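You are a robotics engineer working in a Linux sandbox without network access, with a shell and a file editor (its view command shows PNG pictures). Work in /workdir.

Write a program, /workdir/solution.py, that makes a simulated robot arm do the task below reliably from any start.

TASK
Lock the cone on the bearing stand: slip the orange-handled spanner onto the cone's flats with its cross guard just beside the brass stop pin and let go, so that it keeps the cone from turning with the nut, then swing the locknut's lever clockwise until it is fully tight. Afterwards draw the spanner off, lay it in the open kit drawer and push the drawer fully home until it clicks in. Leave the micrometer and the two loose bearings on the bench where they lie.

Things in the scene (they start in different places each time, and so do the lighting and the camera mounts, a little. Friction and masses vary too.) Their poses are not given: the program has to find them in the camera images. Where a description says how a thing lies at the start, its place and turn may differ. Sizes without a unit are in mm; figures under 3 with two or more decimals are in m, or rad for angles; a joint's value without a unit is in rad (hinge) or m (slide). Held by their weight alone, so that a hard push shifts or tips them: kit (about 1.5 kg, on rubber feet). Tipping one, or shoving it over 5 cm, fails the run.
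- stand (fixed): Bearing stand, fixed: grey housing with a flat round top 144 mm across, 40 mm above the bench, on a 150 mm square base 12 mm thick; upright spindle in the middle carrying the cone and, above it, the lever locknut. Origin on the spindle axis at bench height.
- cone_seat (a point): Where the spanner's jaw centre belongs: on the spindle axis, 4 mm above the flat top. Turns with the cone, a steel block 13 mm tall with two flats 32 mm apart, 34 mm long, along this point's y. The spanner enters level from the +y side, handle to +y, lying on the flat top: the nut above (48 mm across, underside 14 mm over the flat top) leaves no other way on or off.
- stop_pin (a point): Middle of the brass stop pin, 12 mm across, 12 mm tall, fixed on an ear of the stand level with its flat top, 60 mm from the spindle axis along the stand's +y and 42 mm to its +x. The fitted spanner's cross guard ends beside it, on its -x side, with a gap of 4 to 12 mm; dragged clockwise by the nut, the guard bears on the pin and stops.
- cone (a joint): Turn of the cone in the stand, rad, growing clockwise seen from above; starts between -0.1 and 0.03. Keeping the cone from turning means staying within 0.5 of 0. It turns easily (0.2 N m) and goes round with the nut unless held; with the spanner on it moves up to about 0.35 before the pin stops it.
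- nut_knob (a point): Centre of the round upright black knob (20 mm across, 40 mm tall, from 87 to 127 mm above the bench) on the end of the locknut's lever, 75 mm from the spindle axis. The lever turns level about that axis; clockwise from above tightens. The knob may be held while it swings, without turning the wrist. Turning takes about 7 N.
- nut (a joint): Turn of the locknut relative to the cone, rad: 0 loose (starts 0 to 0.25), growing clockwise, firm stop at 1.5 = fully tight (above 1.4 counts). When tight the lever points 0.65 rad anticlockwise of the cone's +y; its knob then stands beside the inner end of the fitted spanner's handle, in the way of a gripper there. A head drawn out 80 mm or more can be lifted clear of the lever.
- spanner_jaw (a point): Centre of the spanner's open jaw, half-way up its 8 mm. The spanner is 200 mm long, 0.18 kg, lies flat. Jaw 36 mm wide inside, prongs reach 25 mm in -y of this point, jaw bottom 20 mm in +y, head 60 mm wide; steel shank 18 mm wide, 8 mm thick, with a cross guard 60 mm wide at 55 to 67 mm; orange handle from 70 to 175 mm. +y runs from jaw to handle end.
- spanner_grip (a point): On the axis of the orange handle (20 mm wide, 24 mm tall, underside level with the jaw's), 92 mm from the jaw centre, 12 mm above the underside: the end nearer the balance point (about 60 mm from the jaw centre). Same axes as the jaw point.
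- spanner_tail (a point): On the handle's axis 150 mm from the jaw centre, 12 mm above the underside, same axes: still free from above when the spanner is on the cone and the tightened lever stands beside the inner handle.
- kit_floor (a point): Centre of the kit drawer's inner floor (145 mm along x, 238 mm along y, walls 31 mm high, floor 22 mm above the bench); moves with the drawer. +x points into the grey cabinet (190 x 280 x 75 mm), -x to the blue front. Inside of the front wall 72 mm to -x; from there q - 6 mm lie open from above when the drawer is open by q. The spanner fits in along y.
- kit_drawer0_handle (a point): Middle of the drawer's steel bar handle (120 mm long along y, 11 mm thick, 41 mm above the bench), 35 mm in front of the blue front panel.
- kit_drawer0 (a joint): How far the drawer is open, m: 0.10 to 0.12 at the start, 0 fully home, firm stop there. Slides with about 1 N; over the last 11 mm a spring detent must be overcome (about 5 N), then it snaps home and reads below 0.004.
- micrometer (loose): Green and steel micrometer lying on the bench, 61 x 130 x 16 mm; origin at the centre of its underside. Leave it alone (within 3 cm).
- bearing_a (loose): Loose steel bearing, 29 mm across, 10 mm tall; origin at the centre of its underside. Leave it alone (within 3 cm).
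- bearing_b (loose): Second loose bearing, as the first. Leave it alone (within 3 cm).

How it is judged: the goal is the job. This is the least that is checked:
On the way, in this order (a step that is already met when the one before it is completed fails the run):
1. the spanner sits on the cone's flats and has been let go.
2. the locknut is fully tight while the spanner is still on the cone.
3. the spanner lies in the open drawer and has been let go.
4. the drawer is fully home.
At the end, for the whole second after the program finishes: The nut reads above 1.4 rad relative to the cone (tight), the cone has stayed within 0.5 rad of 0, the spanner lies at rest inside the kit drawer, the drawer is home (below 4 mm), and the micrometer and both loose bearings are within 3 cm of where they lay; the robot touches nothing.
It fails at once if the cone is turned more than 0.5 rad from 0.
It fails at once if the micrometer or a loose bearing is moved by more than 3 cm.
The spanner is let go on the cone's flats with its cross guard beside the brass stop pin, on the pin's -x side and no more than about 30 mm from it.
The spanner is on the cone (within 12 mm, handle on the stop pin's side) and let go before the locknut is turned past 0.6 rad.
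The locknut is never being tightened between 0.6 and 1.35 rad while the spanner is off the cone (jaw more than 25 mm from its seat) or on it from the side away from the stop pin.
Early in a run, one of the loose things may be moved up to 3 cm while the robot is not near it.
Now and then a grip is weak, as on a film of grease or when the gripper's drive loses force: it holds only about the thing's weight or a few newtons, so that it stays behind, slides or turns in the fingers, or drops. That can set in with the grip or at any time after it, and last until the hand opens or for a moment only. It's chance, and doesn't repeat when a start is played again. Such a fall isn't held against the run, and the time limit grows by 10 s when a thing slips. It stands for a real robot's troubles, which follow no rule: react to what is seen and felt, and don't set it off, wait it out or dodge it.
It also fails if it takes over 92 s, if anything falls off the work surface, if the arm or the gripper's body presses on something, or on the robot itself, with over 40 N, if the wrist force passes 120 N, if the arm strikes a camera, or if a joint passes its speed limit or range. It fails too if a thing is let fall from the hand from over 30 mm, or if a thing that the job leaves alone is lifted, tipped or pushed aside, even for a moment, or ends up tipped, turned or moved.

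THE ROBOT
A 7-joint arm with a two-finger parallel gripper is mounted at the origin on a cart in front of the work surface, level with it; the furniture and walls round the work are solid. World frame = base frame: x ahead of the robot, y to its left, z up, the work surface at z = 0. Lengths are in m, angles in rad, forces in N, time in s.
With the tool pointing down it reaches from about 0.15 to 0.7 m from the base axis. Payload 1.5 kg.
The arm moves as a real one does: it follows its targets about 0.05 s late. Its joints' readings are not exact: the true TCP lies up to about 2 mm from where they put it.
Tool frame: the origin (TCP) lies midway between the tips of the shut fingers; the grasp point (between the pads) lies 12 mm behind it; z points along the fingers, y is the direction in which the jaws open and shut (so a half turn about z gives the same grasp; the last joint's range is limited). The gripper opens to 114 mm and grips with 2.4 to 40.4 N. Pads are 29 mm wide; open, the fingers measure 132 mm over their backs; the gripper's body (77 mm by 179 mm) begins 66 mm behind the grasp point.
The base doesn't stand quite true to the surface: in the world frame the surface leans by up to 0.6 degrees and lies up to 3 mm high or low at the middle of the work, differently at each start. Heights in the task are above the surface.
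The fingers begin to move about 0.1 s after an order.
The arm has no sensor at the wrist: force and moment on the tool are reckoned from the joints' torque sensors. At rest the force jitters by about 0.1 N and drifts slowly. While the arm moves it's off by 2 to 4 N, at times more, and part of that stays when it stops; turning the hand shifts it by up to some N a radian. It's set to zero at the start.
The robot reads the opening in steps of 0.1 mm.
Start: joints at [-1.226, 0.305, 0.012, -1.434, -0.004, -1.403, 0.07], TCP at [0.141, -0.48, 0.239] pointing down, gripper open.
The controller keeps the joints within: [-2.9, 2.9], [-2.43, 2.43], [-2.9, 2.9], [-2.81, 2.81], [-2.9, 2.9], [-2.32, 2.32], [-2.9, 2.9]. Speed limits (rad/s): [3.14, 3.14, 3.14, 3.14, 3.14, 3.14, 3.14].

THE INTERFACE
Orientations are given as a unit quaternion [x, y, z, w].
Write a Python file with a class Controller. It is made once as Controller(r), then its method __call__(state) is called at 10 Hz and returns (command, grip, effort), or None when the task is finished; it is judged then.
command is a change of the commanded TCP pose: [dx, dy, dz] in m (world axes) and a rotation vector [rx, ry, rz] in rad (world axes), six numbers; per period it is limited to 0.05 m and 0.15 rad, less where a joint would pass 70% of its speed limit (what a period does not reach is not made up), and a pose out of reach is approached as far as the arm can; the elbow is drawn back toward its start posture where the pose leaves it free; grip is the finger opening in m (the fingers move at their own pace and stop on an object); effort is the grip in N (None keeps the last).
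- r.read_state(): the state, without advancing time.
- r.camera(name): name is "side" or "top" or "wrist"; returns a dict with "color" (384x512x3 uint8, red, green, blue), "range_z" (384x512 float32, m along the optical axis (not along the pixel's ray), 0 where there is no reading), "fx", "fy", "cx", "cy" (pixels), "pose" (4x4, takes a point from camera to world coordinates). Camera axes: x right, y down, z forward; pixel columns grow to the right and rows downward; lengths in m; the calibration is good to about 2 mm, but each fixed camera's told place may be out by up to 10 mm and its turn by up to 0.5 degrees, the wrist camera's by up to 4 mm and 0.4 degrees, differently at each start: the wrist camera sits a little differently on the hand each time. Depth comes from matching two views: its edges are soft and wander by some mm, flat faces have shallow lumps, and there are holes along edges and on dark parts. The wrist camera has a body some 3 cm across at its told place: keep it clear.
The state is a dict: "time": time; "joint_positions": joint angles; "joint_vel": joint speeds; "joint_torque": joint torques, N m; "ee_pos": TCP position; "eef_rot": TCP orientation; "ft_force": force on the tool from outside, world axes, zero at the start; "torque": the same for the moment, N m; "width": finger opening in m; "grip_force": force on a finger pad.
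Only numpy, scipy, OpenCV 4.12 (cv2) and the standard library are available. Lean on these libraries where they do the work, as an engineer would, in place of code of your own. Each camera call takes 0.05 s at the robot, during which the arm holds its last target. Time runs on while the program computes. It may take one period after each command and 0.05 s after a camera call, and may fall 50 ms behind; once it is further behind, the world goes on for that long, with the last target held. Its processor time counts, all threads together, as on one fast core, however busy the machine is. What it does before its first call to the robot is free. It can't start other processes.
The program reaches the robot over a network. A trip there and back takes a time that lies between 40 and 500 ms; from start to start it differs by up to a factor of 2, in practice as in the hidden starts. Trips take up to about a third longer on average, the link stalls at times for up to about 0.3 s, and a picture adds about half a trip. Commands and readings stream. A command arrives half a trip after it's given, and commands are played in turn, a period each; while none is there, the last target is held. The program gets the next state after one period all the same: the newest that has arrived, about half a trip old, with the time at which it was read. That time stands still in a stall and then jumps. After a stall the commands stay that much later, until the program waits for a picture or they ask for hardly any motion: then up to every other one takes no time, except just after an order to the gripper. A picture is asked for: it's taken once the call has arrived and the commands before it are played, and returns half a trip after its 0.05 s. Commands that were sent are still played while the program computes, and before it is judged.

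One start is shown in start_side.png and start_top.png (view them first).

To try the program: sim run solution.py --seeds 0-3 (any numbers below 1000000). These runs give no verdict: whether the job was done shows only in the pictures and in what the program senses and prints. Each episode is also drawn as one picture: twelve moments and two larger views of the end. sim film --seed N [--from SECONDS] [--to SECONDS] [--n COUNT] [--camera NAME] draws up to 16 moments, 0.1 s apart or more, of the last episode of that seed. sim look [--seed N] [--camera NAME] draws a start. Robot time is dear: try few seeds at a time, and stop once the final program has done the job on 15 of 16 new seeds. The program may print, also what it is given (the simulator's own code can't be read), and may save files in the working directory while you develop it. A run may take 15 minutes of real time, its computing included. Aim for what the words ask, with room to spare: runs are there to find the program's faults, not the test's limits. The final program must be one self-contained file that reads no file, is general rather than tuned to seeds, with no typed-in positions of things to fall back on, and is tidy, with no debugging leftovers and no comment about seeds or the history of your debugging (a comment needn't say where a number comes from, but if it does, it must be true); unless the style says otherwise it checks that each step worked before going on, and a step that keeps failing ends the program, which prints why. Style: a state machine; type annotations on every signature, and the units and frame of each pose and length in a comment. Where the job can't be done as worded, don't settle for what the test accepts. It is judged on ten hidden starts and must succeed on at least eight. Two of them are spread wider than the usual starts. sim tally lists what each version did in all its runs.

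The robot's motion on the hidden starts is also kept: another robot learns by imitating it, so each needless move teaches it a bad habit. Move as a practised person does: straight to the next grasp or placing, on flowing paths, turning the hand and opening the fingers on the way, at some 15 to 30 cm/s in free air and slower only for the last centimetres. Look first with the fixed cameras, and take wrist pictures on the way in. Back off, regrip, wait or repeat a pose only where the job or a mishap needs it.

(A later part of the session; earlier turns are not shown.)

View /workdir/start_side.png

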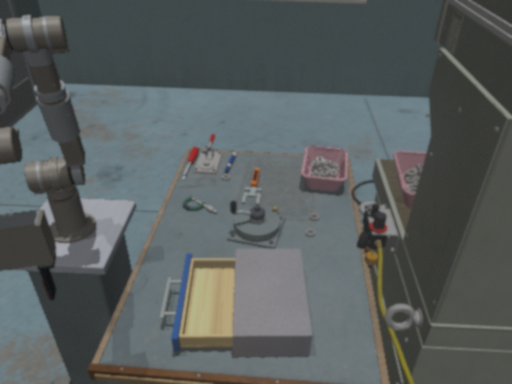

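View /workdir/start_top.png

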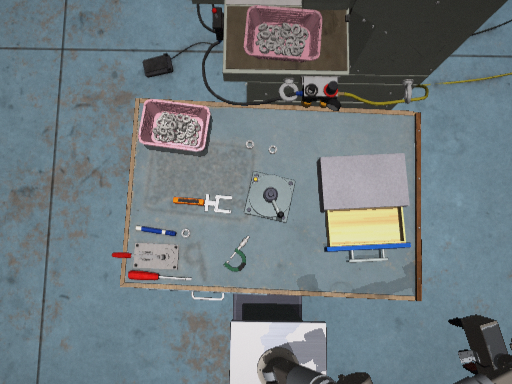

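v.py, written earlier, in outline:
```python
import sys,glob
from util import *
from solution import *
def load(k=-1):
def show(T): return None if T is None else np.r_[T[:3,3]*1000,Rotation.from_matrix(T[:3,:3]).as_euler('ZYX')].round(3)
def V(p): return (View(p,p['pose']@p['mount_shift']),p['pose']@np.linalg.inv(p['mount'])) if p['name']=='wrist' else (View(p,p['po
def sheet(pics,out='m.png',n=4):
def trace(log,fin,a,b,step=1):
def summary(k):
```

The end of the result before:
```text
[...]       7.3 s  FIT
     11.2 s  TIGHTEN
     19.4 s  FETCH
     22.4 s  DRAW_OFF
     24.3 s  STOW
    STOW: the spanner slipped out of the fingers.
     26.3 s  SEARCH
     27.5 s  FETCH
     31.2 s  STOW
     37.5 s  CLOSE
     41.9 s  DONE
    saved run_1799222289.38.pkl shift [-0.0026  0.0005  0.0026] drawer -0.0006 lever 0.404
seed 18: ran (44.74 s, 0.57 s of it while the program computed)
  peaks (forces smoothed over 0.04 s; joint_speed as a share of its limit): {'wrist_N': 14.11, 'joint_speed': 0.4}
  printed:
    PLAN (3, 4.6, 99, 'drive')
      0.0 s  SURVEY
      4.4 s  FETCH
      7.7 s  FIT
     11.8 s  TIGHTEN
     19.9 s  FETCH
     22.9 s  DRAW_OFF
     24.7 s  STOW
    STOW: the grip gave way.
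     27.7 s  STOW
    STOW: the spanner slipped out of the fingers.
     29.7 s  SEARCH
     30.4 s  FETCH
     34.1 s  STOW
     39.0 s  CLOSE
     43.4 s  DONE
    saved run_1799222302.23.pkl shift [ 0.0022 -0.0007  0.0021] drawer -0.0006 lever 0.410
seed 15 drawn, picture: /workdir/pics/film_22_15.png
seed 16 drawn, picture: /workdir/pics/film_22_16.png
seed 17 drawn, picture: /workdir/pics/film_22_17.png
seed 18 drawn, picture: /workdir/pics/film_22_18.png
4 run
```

```bash
cd /workdir; python -c "
from v import *
log,pics,fin=load('2309.40'); trace(log,fin,6.8,9.5,2); trace(log,fin,31,46,2); a=[pics[1]]+pics[3:6]+pics[11:19]; summary('2309.40')
p=pics[1];v=View(p,p['pose']);T=rigid(p['st']['ee_pos'],Rotation.from_quat(p['st']['eef_rot']));P=local(T,v.points)
m=v.valid&(np.abs(P[...,0])<0.007)&(np.abs(P[...,2]+0.027)<0.012)
for sg in(1,-1): print((m&(sg*P[...,1]>0)).sum(),np.percentile(v.hsv[m&(sg*P[...,1]>0)],[10,50,90],axis=0))
log,pics,fin=load('2289.38'); a+=pics[9:13]
log,pics,fin=load('2302.23'); a+=pics[9:17]
sheet(a)
"; sim film --seed 16 --from 31 --to 45 --n 16
```

View /workdir/m.png

```text
6.95 [ 97.2 235.9   5.6] [ 95.  239.8   4.9] F [ 0.1 -1.5  1.9] w 22.5/0 g 0.0 
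7.16 [ 97.1 235.9   8.5] [ 94.9 239.    4.8] F [ 0.5 -0.9  0.3] w 19.8/0 g 40.0 
7.36 [ 97.1 235.9   8.5] [ 95.6 238.1   4.9] F [-0.2 -1.4 -2.6] w 20.0/0 g 11.3 
7.56 [ 96.9 236.4   8.7] [ 96.1 237.5   6.5] F [-0.9 -0.3 -0.8] w 20.0/0 g 11.3 cpu 0.05
7.94 [ 96.9 236.4  17.7] [ 96.7 237.4   7.3] F [ 0.6 -0.2 -1.1] w 20.0/0 g 11.3 
8.18 [ 96.2 237.   38. ] [ 96.4 237.4   9.1] F [-0.4 -0.5 -3. ] w 19.9/0 g 11.3 
8.38 [ 94.9 238.8  38.6] [ 97.2 237.3  26.5] F [-0.8 -0.5 -0.1] w 7.6/0 g 0.0 
8.58 [ 95.  238.9  20.2] [ 95.6 240.1  48.5] F [-2.9 -0.   1.4] w 0.4/0 g 0.0 
8.78 [ 95.  238.9  10.3] [ 97.  244.3  36.5] F [-0.4  0.5 -0.5] w 0.4/0 g 0.0 
8.82 [ 95.  238.9   8.1] [ 95.9 244.2  31.6] F [ 1.  -1.2  0.7] w 0.4/0 g 0.0 
9.18 [ 95.  238.9   8.1] [ 95.6 243.8  21.1] F [-6.  -1.3 21.8] w 0.5/44 g 10.0 
9.38 [ 95.  238.9   8.6] [ 96.4 244.3  21.1] F [-5.2 -0.8 19.4] w 2.3/44 g 9.8 
31.09 [ 34.8  47.7 114.6] [ 43.4 110.7 116.8] F [ 6.   2.9 -1.7] w 20.1/0 g 40.1 
31.29 [ 30.3  -7.  114.5] [ 34.4  47.4 116.4] F [-3.4 -0.7 -2.4] w 19.8/0 g 39.7 
31.49 [ 14.8 -59.4 114.2] [ 31.1   9.8 114. ] F [-1.6  6.5 -2.2] w 19.8/0 g 40.0 
31.69 [  -2.4 -110.9  113.8] [ 20.3 -34.8 118.3] F [-2.3 12.5  9.7] w 19.7/0 g 40.0 
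31.88 [ -17.5 -156.   113.5] [  4.  -93.7 118.1] F [-0.8  8.2  7.1] w 19.7/0 g 40.0 
32.08 [ -26.7 -183.2  113.3] [ -10.8 -129.9  120.1] F [-3.2 19.9 20.3] w 19.8/0 g 40.1 
32.30 [ -29.5 -191.7  113.3] [ -15.5 -149.   128.3] F [-6.8 24.9 38.6] w 20.0/0 g 40.0 
32.49 [ -16.3 -160.9  133.6] [ -16.3 -159.3  132.6] F [-4.7 22.5 35.4] w 20.0/44 g 40.2 cpu 0.14
32.95 [ -16.3 -160.9  141.1] [ -15.4 -180.8  126.6] F [ 7.4 -3.2  0. ] w 23.4/44 g 1.8 
33.15 [ -16.  -161.9  158.2] [ -33.1 -192.9  122. ] F [-3.5  0.3 -1.6] w 42.2/44 g 0.0 
33.34 [ -14.  -166.1  167.5] [ -30.3 -193.6  135. ] F [-0.7 -0.7  0.4] w 44.0/44 g 0.0 
33.53 [ -12.7 -168.9  172.7] [ -27.7 -197.8  145.2] F [-1.2 -0.1 -0.4] w 44.0/44 g 0.0 
33.74 [ -12.4 -169.4  173.7] [ -27.  -203.1  151. ] F [-2.9 -1.8  0.5] w 44.0/44 g 0.0 
34.12 [ -26.9 -200.4  150.9] [ -25.9 -201.3  153.6] F [-3.1 -2.2 -1.5] w 44.0/44 g 0.0 
34.32 [ -31.5 -193.6  138.6] [ -28.3 -206.7  154.3] F [-1.8 -4.6  1.4] w 44.0/44 g 0.0 
34.52 [ -41.6 -178.6  111.5] [ -28.9 -189.4  139. ] F [-1.3  0.2  0.2] w 44.0/44 g 0.0 
34.73 [ -54.4 -159.6   77.3] [ -40.4 -177.7  111.6] F [-0.5 -1.3  2.1] w 44.0/44 g 0.0 
34.90 [ -64.7 -144.3   49.3] [ -51.6 -160.1   83.1] F [-0.5 -2.   0.6] w 44.0/44 g 0.0 
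35.12 [ -67.8 -139.4   23.9] [ -57.4 -148.2   63.9] F [-0.1 -1.2  2.7] w 44.0/44 g 0.0 
35.32 [ -67.8 -139.4    9.1] [ -65.6 -140.    38. ] F [-0.3 -2.6  0.6] w 44.0/44 g 0.0 
35.52 [ -67.7 -139.3    5.9] [ -66.5 -137.6   15.7] F [-0.5 -0.7  0.2] w 44.0/44 g 0.0 
35.72 [ -67.7 -139.3    5.9] [ -67.1 -139.5    7.6] F [-1.2  0.  -0.7] w 44.0/0 g 0.0 
35.92 [ -67.7 -139.3    5.9] [ -67.2 -138.6    6.5] F [-0.4 -0.8  0.7] w 40.9/0 g 0.0 
36.12 [ -67.7 -139.3    5.9] [ -68.7 -138.5    6.2] F [0.2 0.2 1.1] w 19.8/0 g 24.6 
36.32 [ -67.7 -139.4    8.8] [ -68.8 -138.5    6.2] F [0.8 0.1 2. ] w 19.8/0 g 39.9 
36.52 [ -67.8 -139.4   25.1] [ -68.6 -138.2    6.3] F [ 0.9 -0.4 -1.8] w 19.8/0 g 39.9 
36.72 [ -68.  -139.5   56.5] [ -70.6 -137.4   12.7] F [-0.8 -0.2 -4.1] w 19.8/0 g 39.9 
36.92 [ -67.7 -145.5   87.6] [ -68.2 -138.1   40.3] F [-1.3 -0.7 -0.2] w 19.8/0 g 39.9 
37.12 [ -65.8 -169.3   96.9] [ -68.6 -138.9   74. ] F [-0.8 -0.3 -1.4] w 19.8/0 g 39.9 
37.32 [ -63.4 -198.2   98.1] [ -65.1 -153.2   95.4] F [-1.1 -1.4 -2.5] w 19.8/0 g 39.9 
37.52 [ -61.4 -221.9  102.6] [ -64.2 -183.8   99.8] F [-0.1 -0.7 -1.2] w 19.8/0 g 39.9 
37.69 [ -60.6 -232.2  110.9] [ -62.9 -211.1  100.1] F [-0.5 -1.2 -1.7] w 19.8/0 g 39.9 
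37.92 [ -60.5 -234.   112.5] [ -60.8 -229.3  108.6] F [-1.5 -2.9 -1.6] w 19.8/0 g 39.9 
38.37 [ -60.7 -233.9  109.6] [ -61.2 -234.6  112.9] F [-1.1 -0.6 -1.4] w 19.8/0 g 39.9 
38.57 [ -61.6 -234.1   92.9] [ -58.3 -234.1  112.3] F [-0.4  0.6 -2.5] w 19.8/0 g 39.9 
38.77 [ -62.5 -234.2   63.2] [ -60.4 -233.9   94.9] F [-1.9 -0.8 -0.7] w 19.8/0 g 39.9 
38.97 [ -62.4 -234.1   40.7] [ -61.6 -233.9   66.2] F [-0.3 -0.7 -2.8] w 19.8/0 g 39.9 
39.17 [ -62.4 -234.1   40.7] [ -57.3 -233.1   49. ] F [-4.1  2.8 17.4] w 20.1/0 g 40.4 
39.37 [ -62.4 -234.1   40.7] [ -56.8 -232.3   47.2] F [-3.7  2.5 16.7] w 20.1/44 g 40.2 
39.57 [ -62.4 -234.1   40.7] [ -56.7 -232.1   45.9] F [-1.  -0.7  1.7] w 21.4/44 g 0.0 
39.77 [ -62.5 -234.1   43.3] [ -60.3 -232.5   41.7] F [ 0.3 -0.3 -1. ] w 40.9/44 g 0.1 
39.90 [ -62.5 -234.2   57.8] [ -62.4 -232.    41.3] F [ 1.5  0.7 -0.5] w 43.9/44 g 0.3 
40.17 [ -62.7 -234.3   85.5] [ -65.8 -232.5   50. ] F [-1.4 -0.5 -0.5] w 44.0/44 g 0.0 
40.37 [ -62.8 -234.3  107.9] [ -62.4 -235.6   76.8] F [ 0.2 -1.5  0.5] w 44.0/44 g 0.0 
40.57 [ -62.9 -234.4  115.2] [ -62.7 -236.3  103. ] F [ 0.  -0.7 -0.1] w 44.0/44 g 0.0 
40.77 [ -62.9 -233.9  115.7] [ -62.7 -235.1  114.5] F [-0.7 -2.4  0.7] w 44.0/44 g 0.0 cpu 0.08
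41.21 [ -63.5 -227.   115.2] [ -62.6 -233.7  116.1] F [-2.  -0.9 -0.8] w 44.0/44 g 0.0 
41.41 [ -65.  -209.8  114.1] [ -61.2 -227.6  117.3] F [-2.1 -1.5  0.7] w 44.0/44 g 0.0 
41.62 [ -66.1 -197.   113.2] [ -63.8 -209.1  115.2] F [-1.2 -1.5 -0.7] w 44.0/44 g 0.0 
41.82 [ -66.3 -194.5  113.1] [ -65.8 -193.2  114. ] F [-1.3 -0.3  0.9] w 44.0/44 g 0.0 
42.20 [ -66.3 -194.1  111.8] [ -66.  -193.3  113.5] F [-0.6 -1.7  0.2] w 44.0/44 g 0.0 
42.40 [ -66.4 -194.2  103.8] [ -66.2 -195.5  111.8] F [-0.4 -0.2  0.4] w 44.0/44 g 0.0 
42.60 [ -66.7 -194.3   87.8] [ -66.4 -194.9  104.2] F [ 0.5 -0.3  1.2] w 44.0/44 g 0.0 
42.80 [ -67.  -194.5   71.4] [ -66.9 -194.2   88.5] F [-1.8 -1.   0.1] w 44.0/44 g 0.0 
43.00 [ -67.  -194.5   49.5] [ -65.9 -191.2   74.5] F [-0.7 -0.9  1.6] w 44.0/44 g 0.0 
43.20 [ -67.  -194.5   35.7] [ -65.4 -190.8   53.2] F [-2.3 -0.8  0.4] w 44.0/44 g 0.0 
43.40 [ -66.9 -194.5   32.7] [ -66.  -193.1   37.9] F [-0.6 -1.1  0.5] w 44.0/44 g 0.0 
43.60 [ -66.9 -194.5   32.7] [ -66.9 -195.6   33.6] F [-0.1 -0.6  0.7] w 44.0/0 g 0.0 
43.81 [ -66.9 -194.5   32.7] [ -66.9 -194.7   33.1] F [ 0.5 -0.8  0.9] w 31.7/0 g 0.0 
44.01 [ -66.9 -194.5   33.2] [ -67.2 -194.3   32.9] F [ 0.1 -0.3  1.3] w 19.8/0 g 39.9 
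44.20 [ -67.  -194.5   41.4] [ -67.4 -194.1   32.8] F [ 1.1 -1.1  0.6] w 19.8/0 g 39.9 
44.39 [ -67.1 -194.6   66.5] [ -70.1 -194.1   37.3] F [ 0.7 -1.8 -2.1] w 19.8/0 g 39.9 
44.61 [ -67.5 -195.1   99.6] [ -68.6 -194.1   65.6] F [-2.1 -0.5 -1.4] w 19.8/0 g 39.9 
44.62 [ -72.6 -205.3  120.3] [ -68.6 -194.1   68.3] F [-1.3  0.4 -1.7] w 19.8/0 g 39.9 
45.00 [ -80.8 -222.2  121. ] [ -70.9 -191.7  102.8] F [-1.4  3.2 -3.2] w 19.8/0 g 39.9 
45.20 [ -88.3 -237.6  119.8] [ -74.8 -205.9  119.9] F [ 1.1  1.3 -2.2] w 19.8/0 g 39.9 
45.41 [ -91.8 -244.7  113.6] [ -83.9 -224.9  122.7] F [ 0.3 -0.1 -3.1] w 19.8/0 g 39.9 
45.60 [ -92.4 -246.   112.3] [ -90.7 -240.9  120.4] F [-0.2 -1.2 -1.5] w 19.8/0 g 39.9 
== stand [536.46   31.648   6.534  -0.062   0.006  -0.003] kit [ 407.168 -232.087    8.27     0.29     0.006    0.001]
2 3.6 err [-1.9 -5.8  2.2] free (array([140.324, 153.984,   4.086,   0.489,   0.003,   0.   ]), 'ag 0.65', '') lev 2.173 q None
3 5.4 err [ 0.4  3.3 -0.1] free (array([141.142, 155.118,   4.552,   0.499,   0.001,   0.   ]), 'ag 0.90', '') lev None q None
4 7.8 err [-0.5  1.6 -1.3] held (array([143.061, 154.041,   4.397,   0.508,  -0.001,   0.001]), 'ag 0.76', 'droop -0.002 st 96') lev None q None
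5 10.7 err [-0.6  1.7 -0.3] free (array([125.594, 142.975,   4.681,   0.531,   0.   ,   0.001]), 'ag 0.94', '') lev None q None
6 14.2 err [-0.2  1.9  0.8] held (array([-1.652, 60.409, 60.415,  0.047, -0.001, -0.   ]), 'ag 0.72', 'droop -0.001 st 93') lev None q None
7 16.2 err [-0.3  1.6  0.2] held (array([-0.62 ,  1.768, 45.108,  0.032, -0.001,  0.001]), 'ag 0.65', 'droop -0.002 st 93') lev 0.255 q None
8 19.4 err [0.7 0.6 1.6] free (array([-4.057, -0.323, 43.865,  0.024, -0.004, -0.001]), 'ag 0.83', '') lev 2.185 q (array([ 426.744, -226.529,    8.821,    0.032]), 118.8)
9 26.4 err [-0.7  2.5 -0. ] free (array([ 1.626,  1.313, 44.485, -0.091, -0.001, -0.004]), 'ag 0.82', '') lev 0.38 q None
10 29.8 err [-0.4  0.5 -0.2] held (array([  3.424, 105.909,  68.484,  -0.038,  -0.002,   0.004]), 'ag 0.83', 'droop 0.003 st 140') lev None q None
11 32.6 err [15.5 30.5 19.7] free (array([   0.315, -213.685,   18.674,    0.255,   -0.008,    0.995]), 'ag 0.80', '') lev None q None
12 34.0 err [-15.8 -31.3 -20.4] free (array([ -11.314, -212.01 ,    4.413,    0.661,   -0.002,    0.005]), 'ag 0.82', '') lev None q (array([ 398.965, -234.535,    8.498,    0.292]), 119.0)
13 38.3 err [-0.3  0.6  0.3] held (array([ -26.8  , -318.776,  110.509,    0.355,   -0.003,   -0.   ]), 'ag 0.75', 'droop -0.003 st 93') lev None q (array([ 399.104, -234.494,    8.296,    0.288]), 117.6)
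14 41.0 err [0.  0.  0.2] free (array([ -35.979, -275.98 ,   63.079,    0.35 ,    0.002,   -0.343]), 'ag 0.90', '') lev None q (array([ 407.168, -232.087,    8.27 ,    0.29 ]), 33.6)
15 42.1 err [0.3 1.9 0.5] free (array([ -36.514, -275.847,   62.959,    0.358,   -0.001,   -0.346]), 'ag 0.92', '') lev None q None
16 46.0 err [0.2 0.6 0.8] held (array([ -60.217, -331.18 ,  110.906,    0.356,   -0.   ,    0.005]), 'ag 0.73', 'droop 0.005 st 92') lev None q None
17 46.6 err [ 1.8 -0.3 -0.3] held (array([ -60.083, -332.894,  110.825,    0.347,    0.003,    0.001]), 'ag 0.73', 'droop 0.003 st 92') lev None q None
18 47.2 err [0.  0.2 0.2] held (array([ -60.81 , -332.306,  111.417,    0.353,   -0.   ,    0.001]), 'ag 0.75', 'droop 0.002 st 92') lev None q None
462 [[  0.  38.  54.]
 [  6.  58.  62.]
 [177.  79.  74.]]
413 [[ 2.  64.  50.2]
 [ 6.  79.  54. ]
 [82.6 95.  58. ]]
picture: /workdir/pics/part_1_16.png
```

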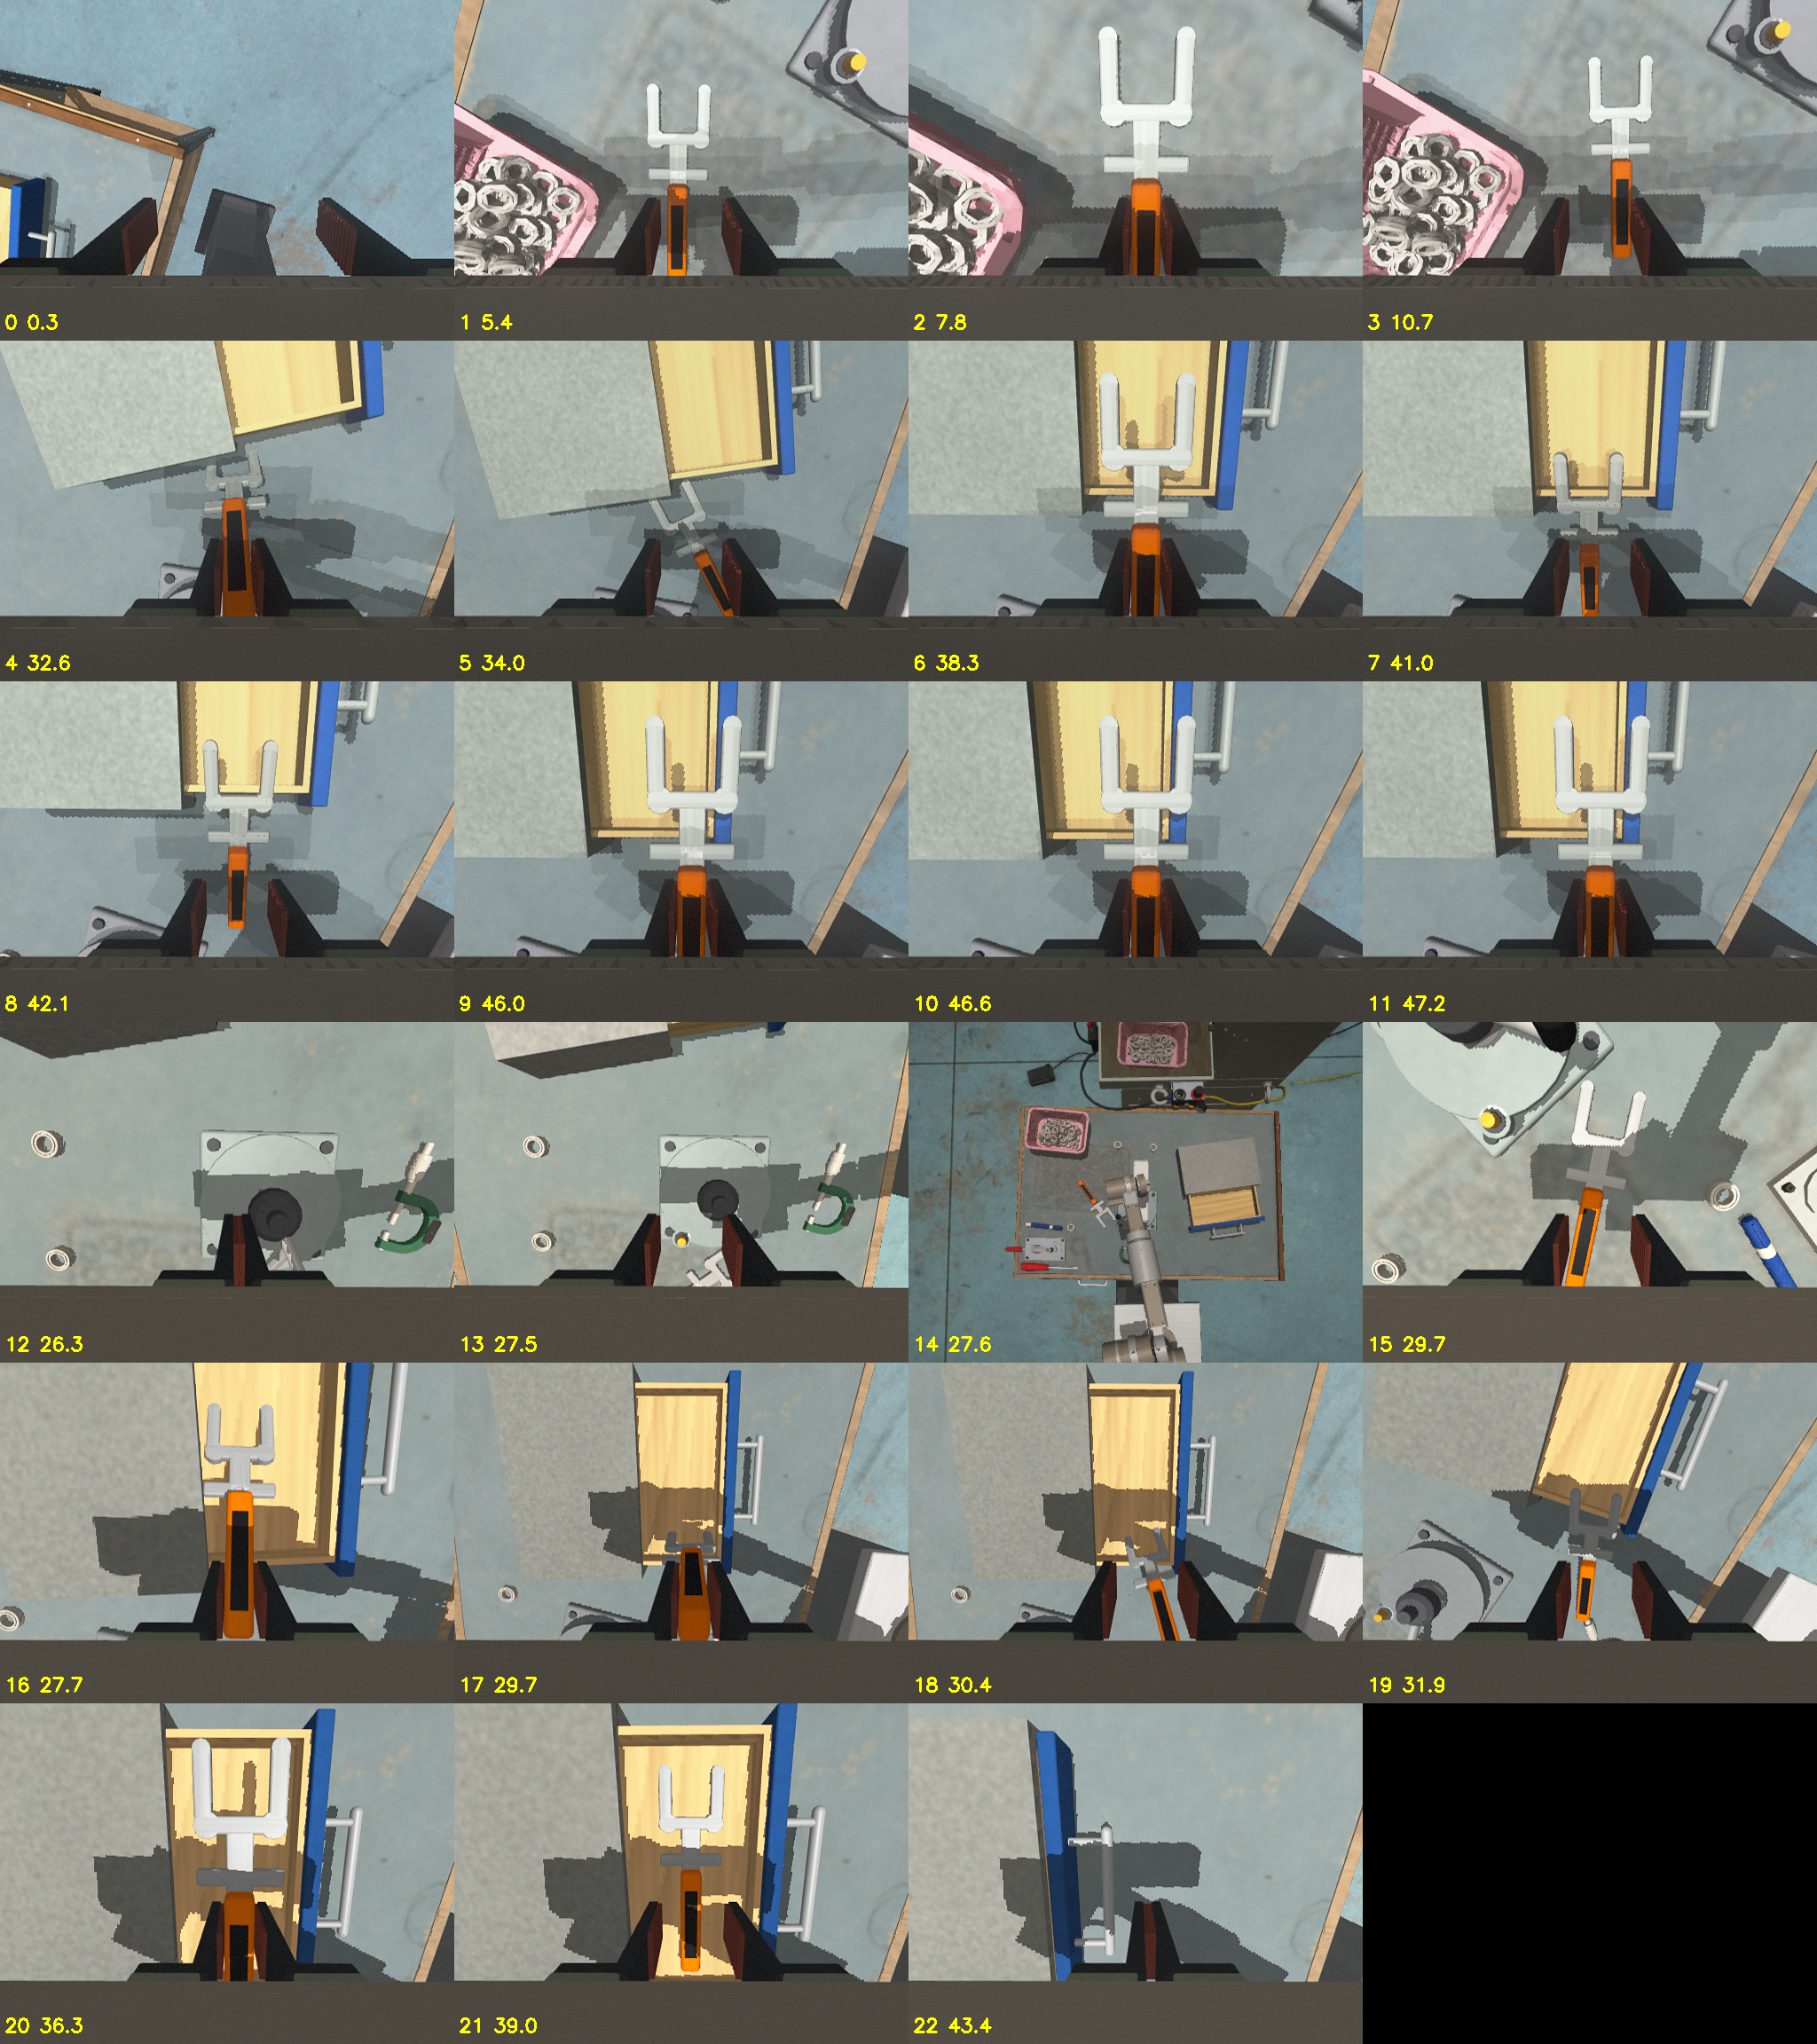

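View /workdir/pics/part_1_16.png

```bash
cd /workdir; cat > t1.py <<'E'
from v import *
import itertools
for key,i in (('2309.40',11),('2302.23',9),('2302.23',10),('1961.13',8)):
    log,pics,fin=load(key); p=pics[i]; v,t=V(p)
    G=list(itertools.product(np.arange(0.075,0.185,0.005),np.arange(-0.6,1.9,0.04),(-0.01,-0.005,0,0.005,0.01)))
    sc=agreement(v,t@np.array([held_pose(*g) for g in G])); o=np.argsort(-sc)[:3]; print(key,i,[(np.round(G[k],3),round(float(sc[k]),2)) for k in o])
    s=find_spanner(v,t); print('  free',s is not None and (show(relative(t,s)),droop_of(relative(t,s)),station_of(relative(t,s))))
    P=local(t,v.points[v.coloured((7,31),165)]); P=P[(np.abs(P[:,1])<0.015)&(np.linalg.norm(P,axis=1)<0.12)]; a=long_axis(P); print('  orange',len(P),a,np.arctan2(a[2],a[0]),np.percentile(P@a,[1,99]))
n=len(glob.glob('data/run_*'))
for k in range(1,n):
    log,pics,fin=load(k);p=pics[1];v=View(p,p['pose']);T=rigid(p['st']['ee_pos'],Rotation.from_quat(p['st']['eef_rot']))
    P=local(T,v.points[v.valid]); P=P[(np.abs(P[:,0])<0.025)&(P[:,2]>-0.068)&(P[:,2]<0)]; x,y,z=P.T
    half=(z>-0.04)&(z<-0.015); f=y[half&(np.abs(x)<0.007)]; l,r=np.median(f[f<0]),np.median(f[f>0]); out=np.abs(y-(l+r)/2)-(r-l)/2
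    e=x[half&(out>0.003)&(out<0.008)&(x>0.005)]; zz=z[(np.abs(out)<0.001)]
    print(k,tool_shift(v,T),np.array([np.median(e),(l+r)/2,np.percentile(zz,3)]),len(e),len(zz), round(r-l,4))
E
python t1.py
```

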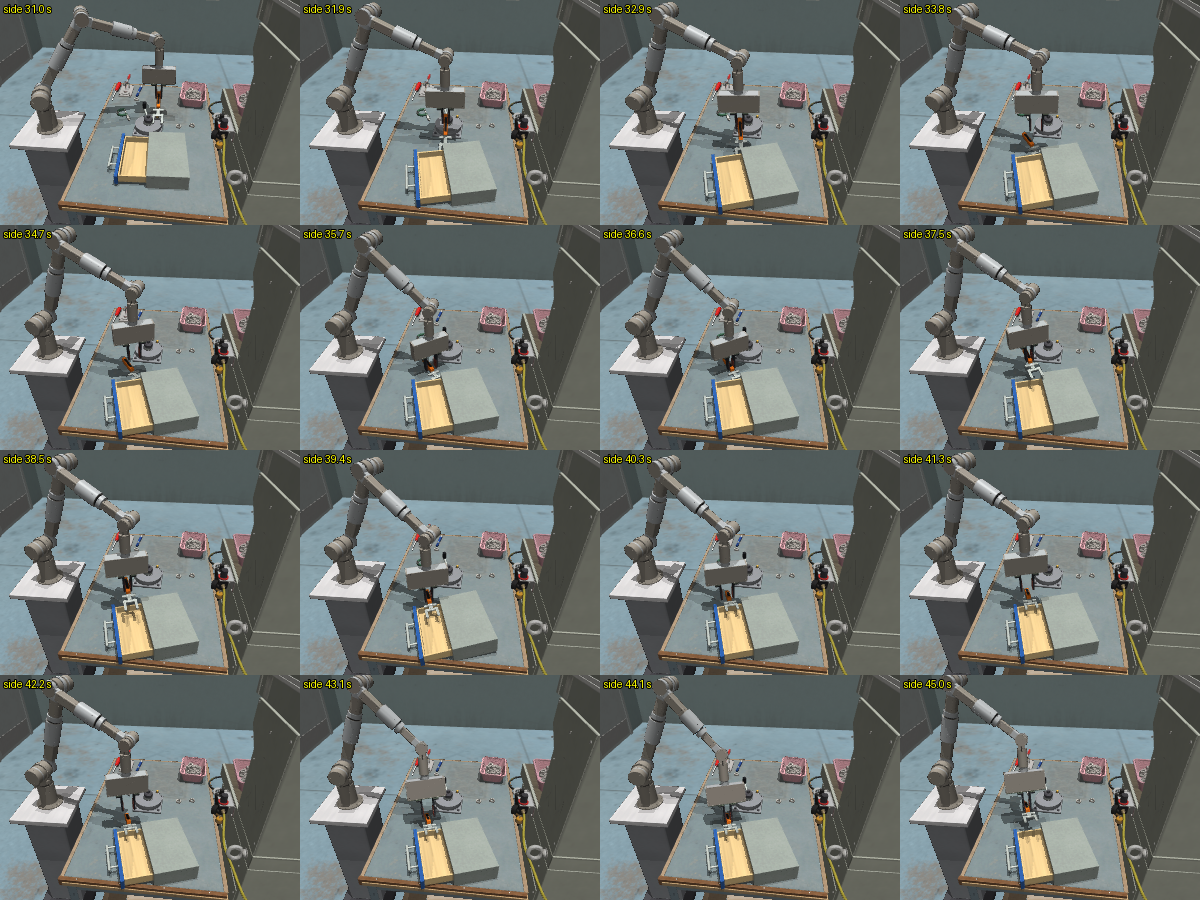

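```text
2309.40 11 [(array([ 0.18,  1.24, -0.01]), 0.17), (array([ 0.175,  1.24 , -0.01 ]), 0.16), (array([ 0.17,  1.24, -0.01]), 0.1)]
  free (array([ 57.696,  -4.008, 113.232,  -1.682,  -0.038,  -2.167]), 0.9744191059623011, 0.13194264995230107)
  orange 2315 [-0.5031  0.0309 -0.8637] -2.098285855319877 [-0.0516  0.0686]
2302.23 9 [(array([ 0.135,  0.48 , -0.01 ]), 0.72), (array([ 0.13,  0.48, -0.01]), 0.68), (array([ 0.135,  0.52 , -0.005]), 0.61)]
  free (array([114.494,   1.764,  73.978,  -1.556,   0.011,  -2.634]), 0.5074659246524896, 0.13942704204381748)
  orange 3121 [-0.859  -0.0168 -0.5117] -2.604326023084141 [-0.0637  0.0386]
2302.23 10 [(array([ 0.18,  1.72, -0.01]), 0.11), (array([ 0.175,  1.72 , -0.01 ]), 0.06), (array([ 0.18,  1.8 , -0.01]), 0.05)]
  free False
  orange 2473 [-0.1831  0.0044 -0.9831] -1.7549065865384417 [-0.0608  0.0506]
1961.13 8 [(array([0.135, 0.36 , 0.   ]), 0.6), (array([0.135, 0.32 , 0.   ]), 0.57), (array([0.14, 0.36, 0.  ]), 0.56)]
  free (array([127.919,   0.596,  46.452,  -1.572,  -0.001,  -2.82 ]), 0.3218791879553333, 0.1382580644007904)
  orange 3178 [-0.9339 -0.0039 -0.3575] -2.7759743231417895 [-0.0631  0.0343]
1 [-0.0018  0.0013 -0.0009] [ 0.0126  0.0013 -0.0511] 248 3332 0.114
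2 [-0.0013 -0.0028 -0.0007] [ 0.0132 -0.0028 -0.0507] 292 3304 0.1137
3 [-0.0024  0.0005  0.0004] [ 0.0119  0.0005 -0.05  ] 248 3230 0.1136
4 [ 0.0004 -0.     -0.0015] [ 0.0147 -0.     -0.0517] 264 3332 0.1139
5 [0.0007 0.0004 0.0033] [ 0.0153  0.0003 -0.0469] 293 3025 0.1141
6 [0.003  0.0011 0.0019] [ 0.0173  0.0011 -0.0484] 270 3135 0.1139
7 [-0.0001  0.0017 -0.0023] [ 0.0143  0.0017 -0.0526] 239 3396 0.1139
8 [ 0.0002 -0.0011 -0.0005] [ 0.0143 -0.0011 -0.0509] 270 3312 0.114
9 [-0.0019 -0.0023  0.0027] [ 0.0124 -0.0023 -0.0477] 296 3083 0.1143
10 [-0.0009 -0.0015 -0.0007] [ 0.0135 -0.0015 -0.0509] 244 3304 0.1137
11 [-0.0004  0.0016 -0.0005] [ 0.0144  0.0016 -0.0505] 321 3388 0.1144
12 [ 0.0001  0.0022 -0.0016] [ 0.0146  0.0022 -0.0519] 319 3449 0.114
13 [ 0.0012 -0.0003 -0.0022] [ 0.0156 -0.0003 -0.0525] 211 3448 0.1142
14 [-0.0028  0.001   0.0018] [ 0.0115  0.001  -0.0483] 283 3160 0.1142
15 [-0.0017  0.0011 -0.0004] [ 0.0129  0.0011 -0.0508] 290 3400 0.1143
16 [ 0.0026 -0.0005 -0.0026] [ 0.017  -0.0005 -0.053 ] 234 3459 0.1135
17 [ 0.0003 -0.0034 -0.0026] [ 0.0151 -0.0034 -0.0527] 305 3531 0.1141
18 [-0.0022  0.0007 -0.0021] [ 0.0121  0.0007 -0.0526] 269 3435 0.1141
19 None [ 0.0126 -0.0009 -0.0524] 300 3376 0.1135
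```

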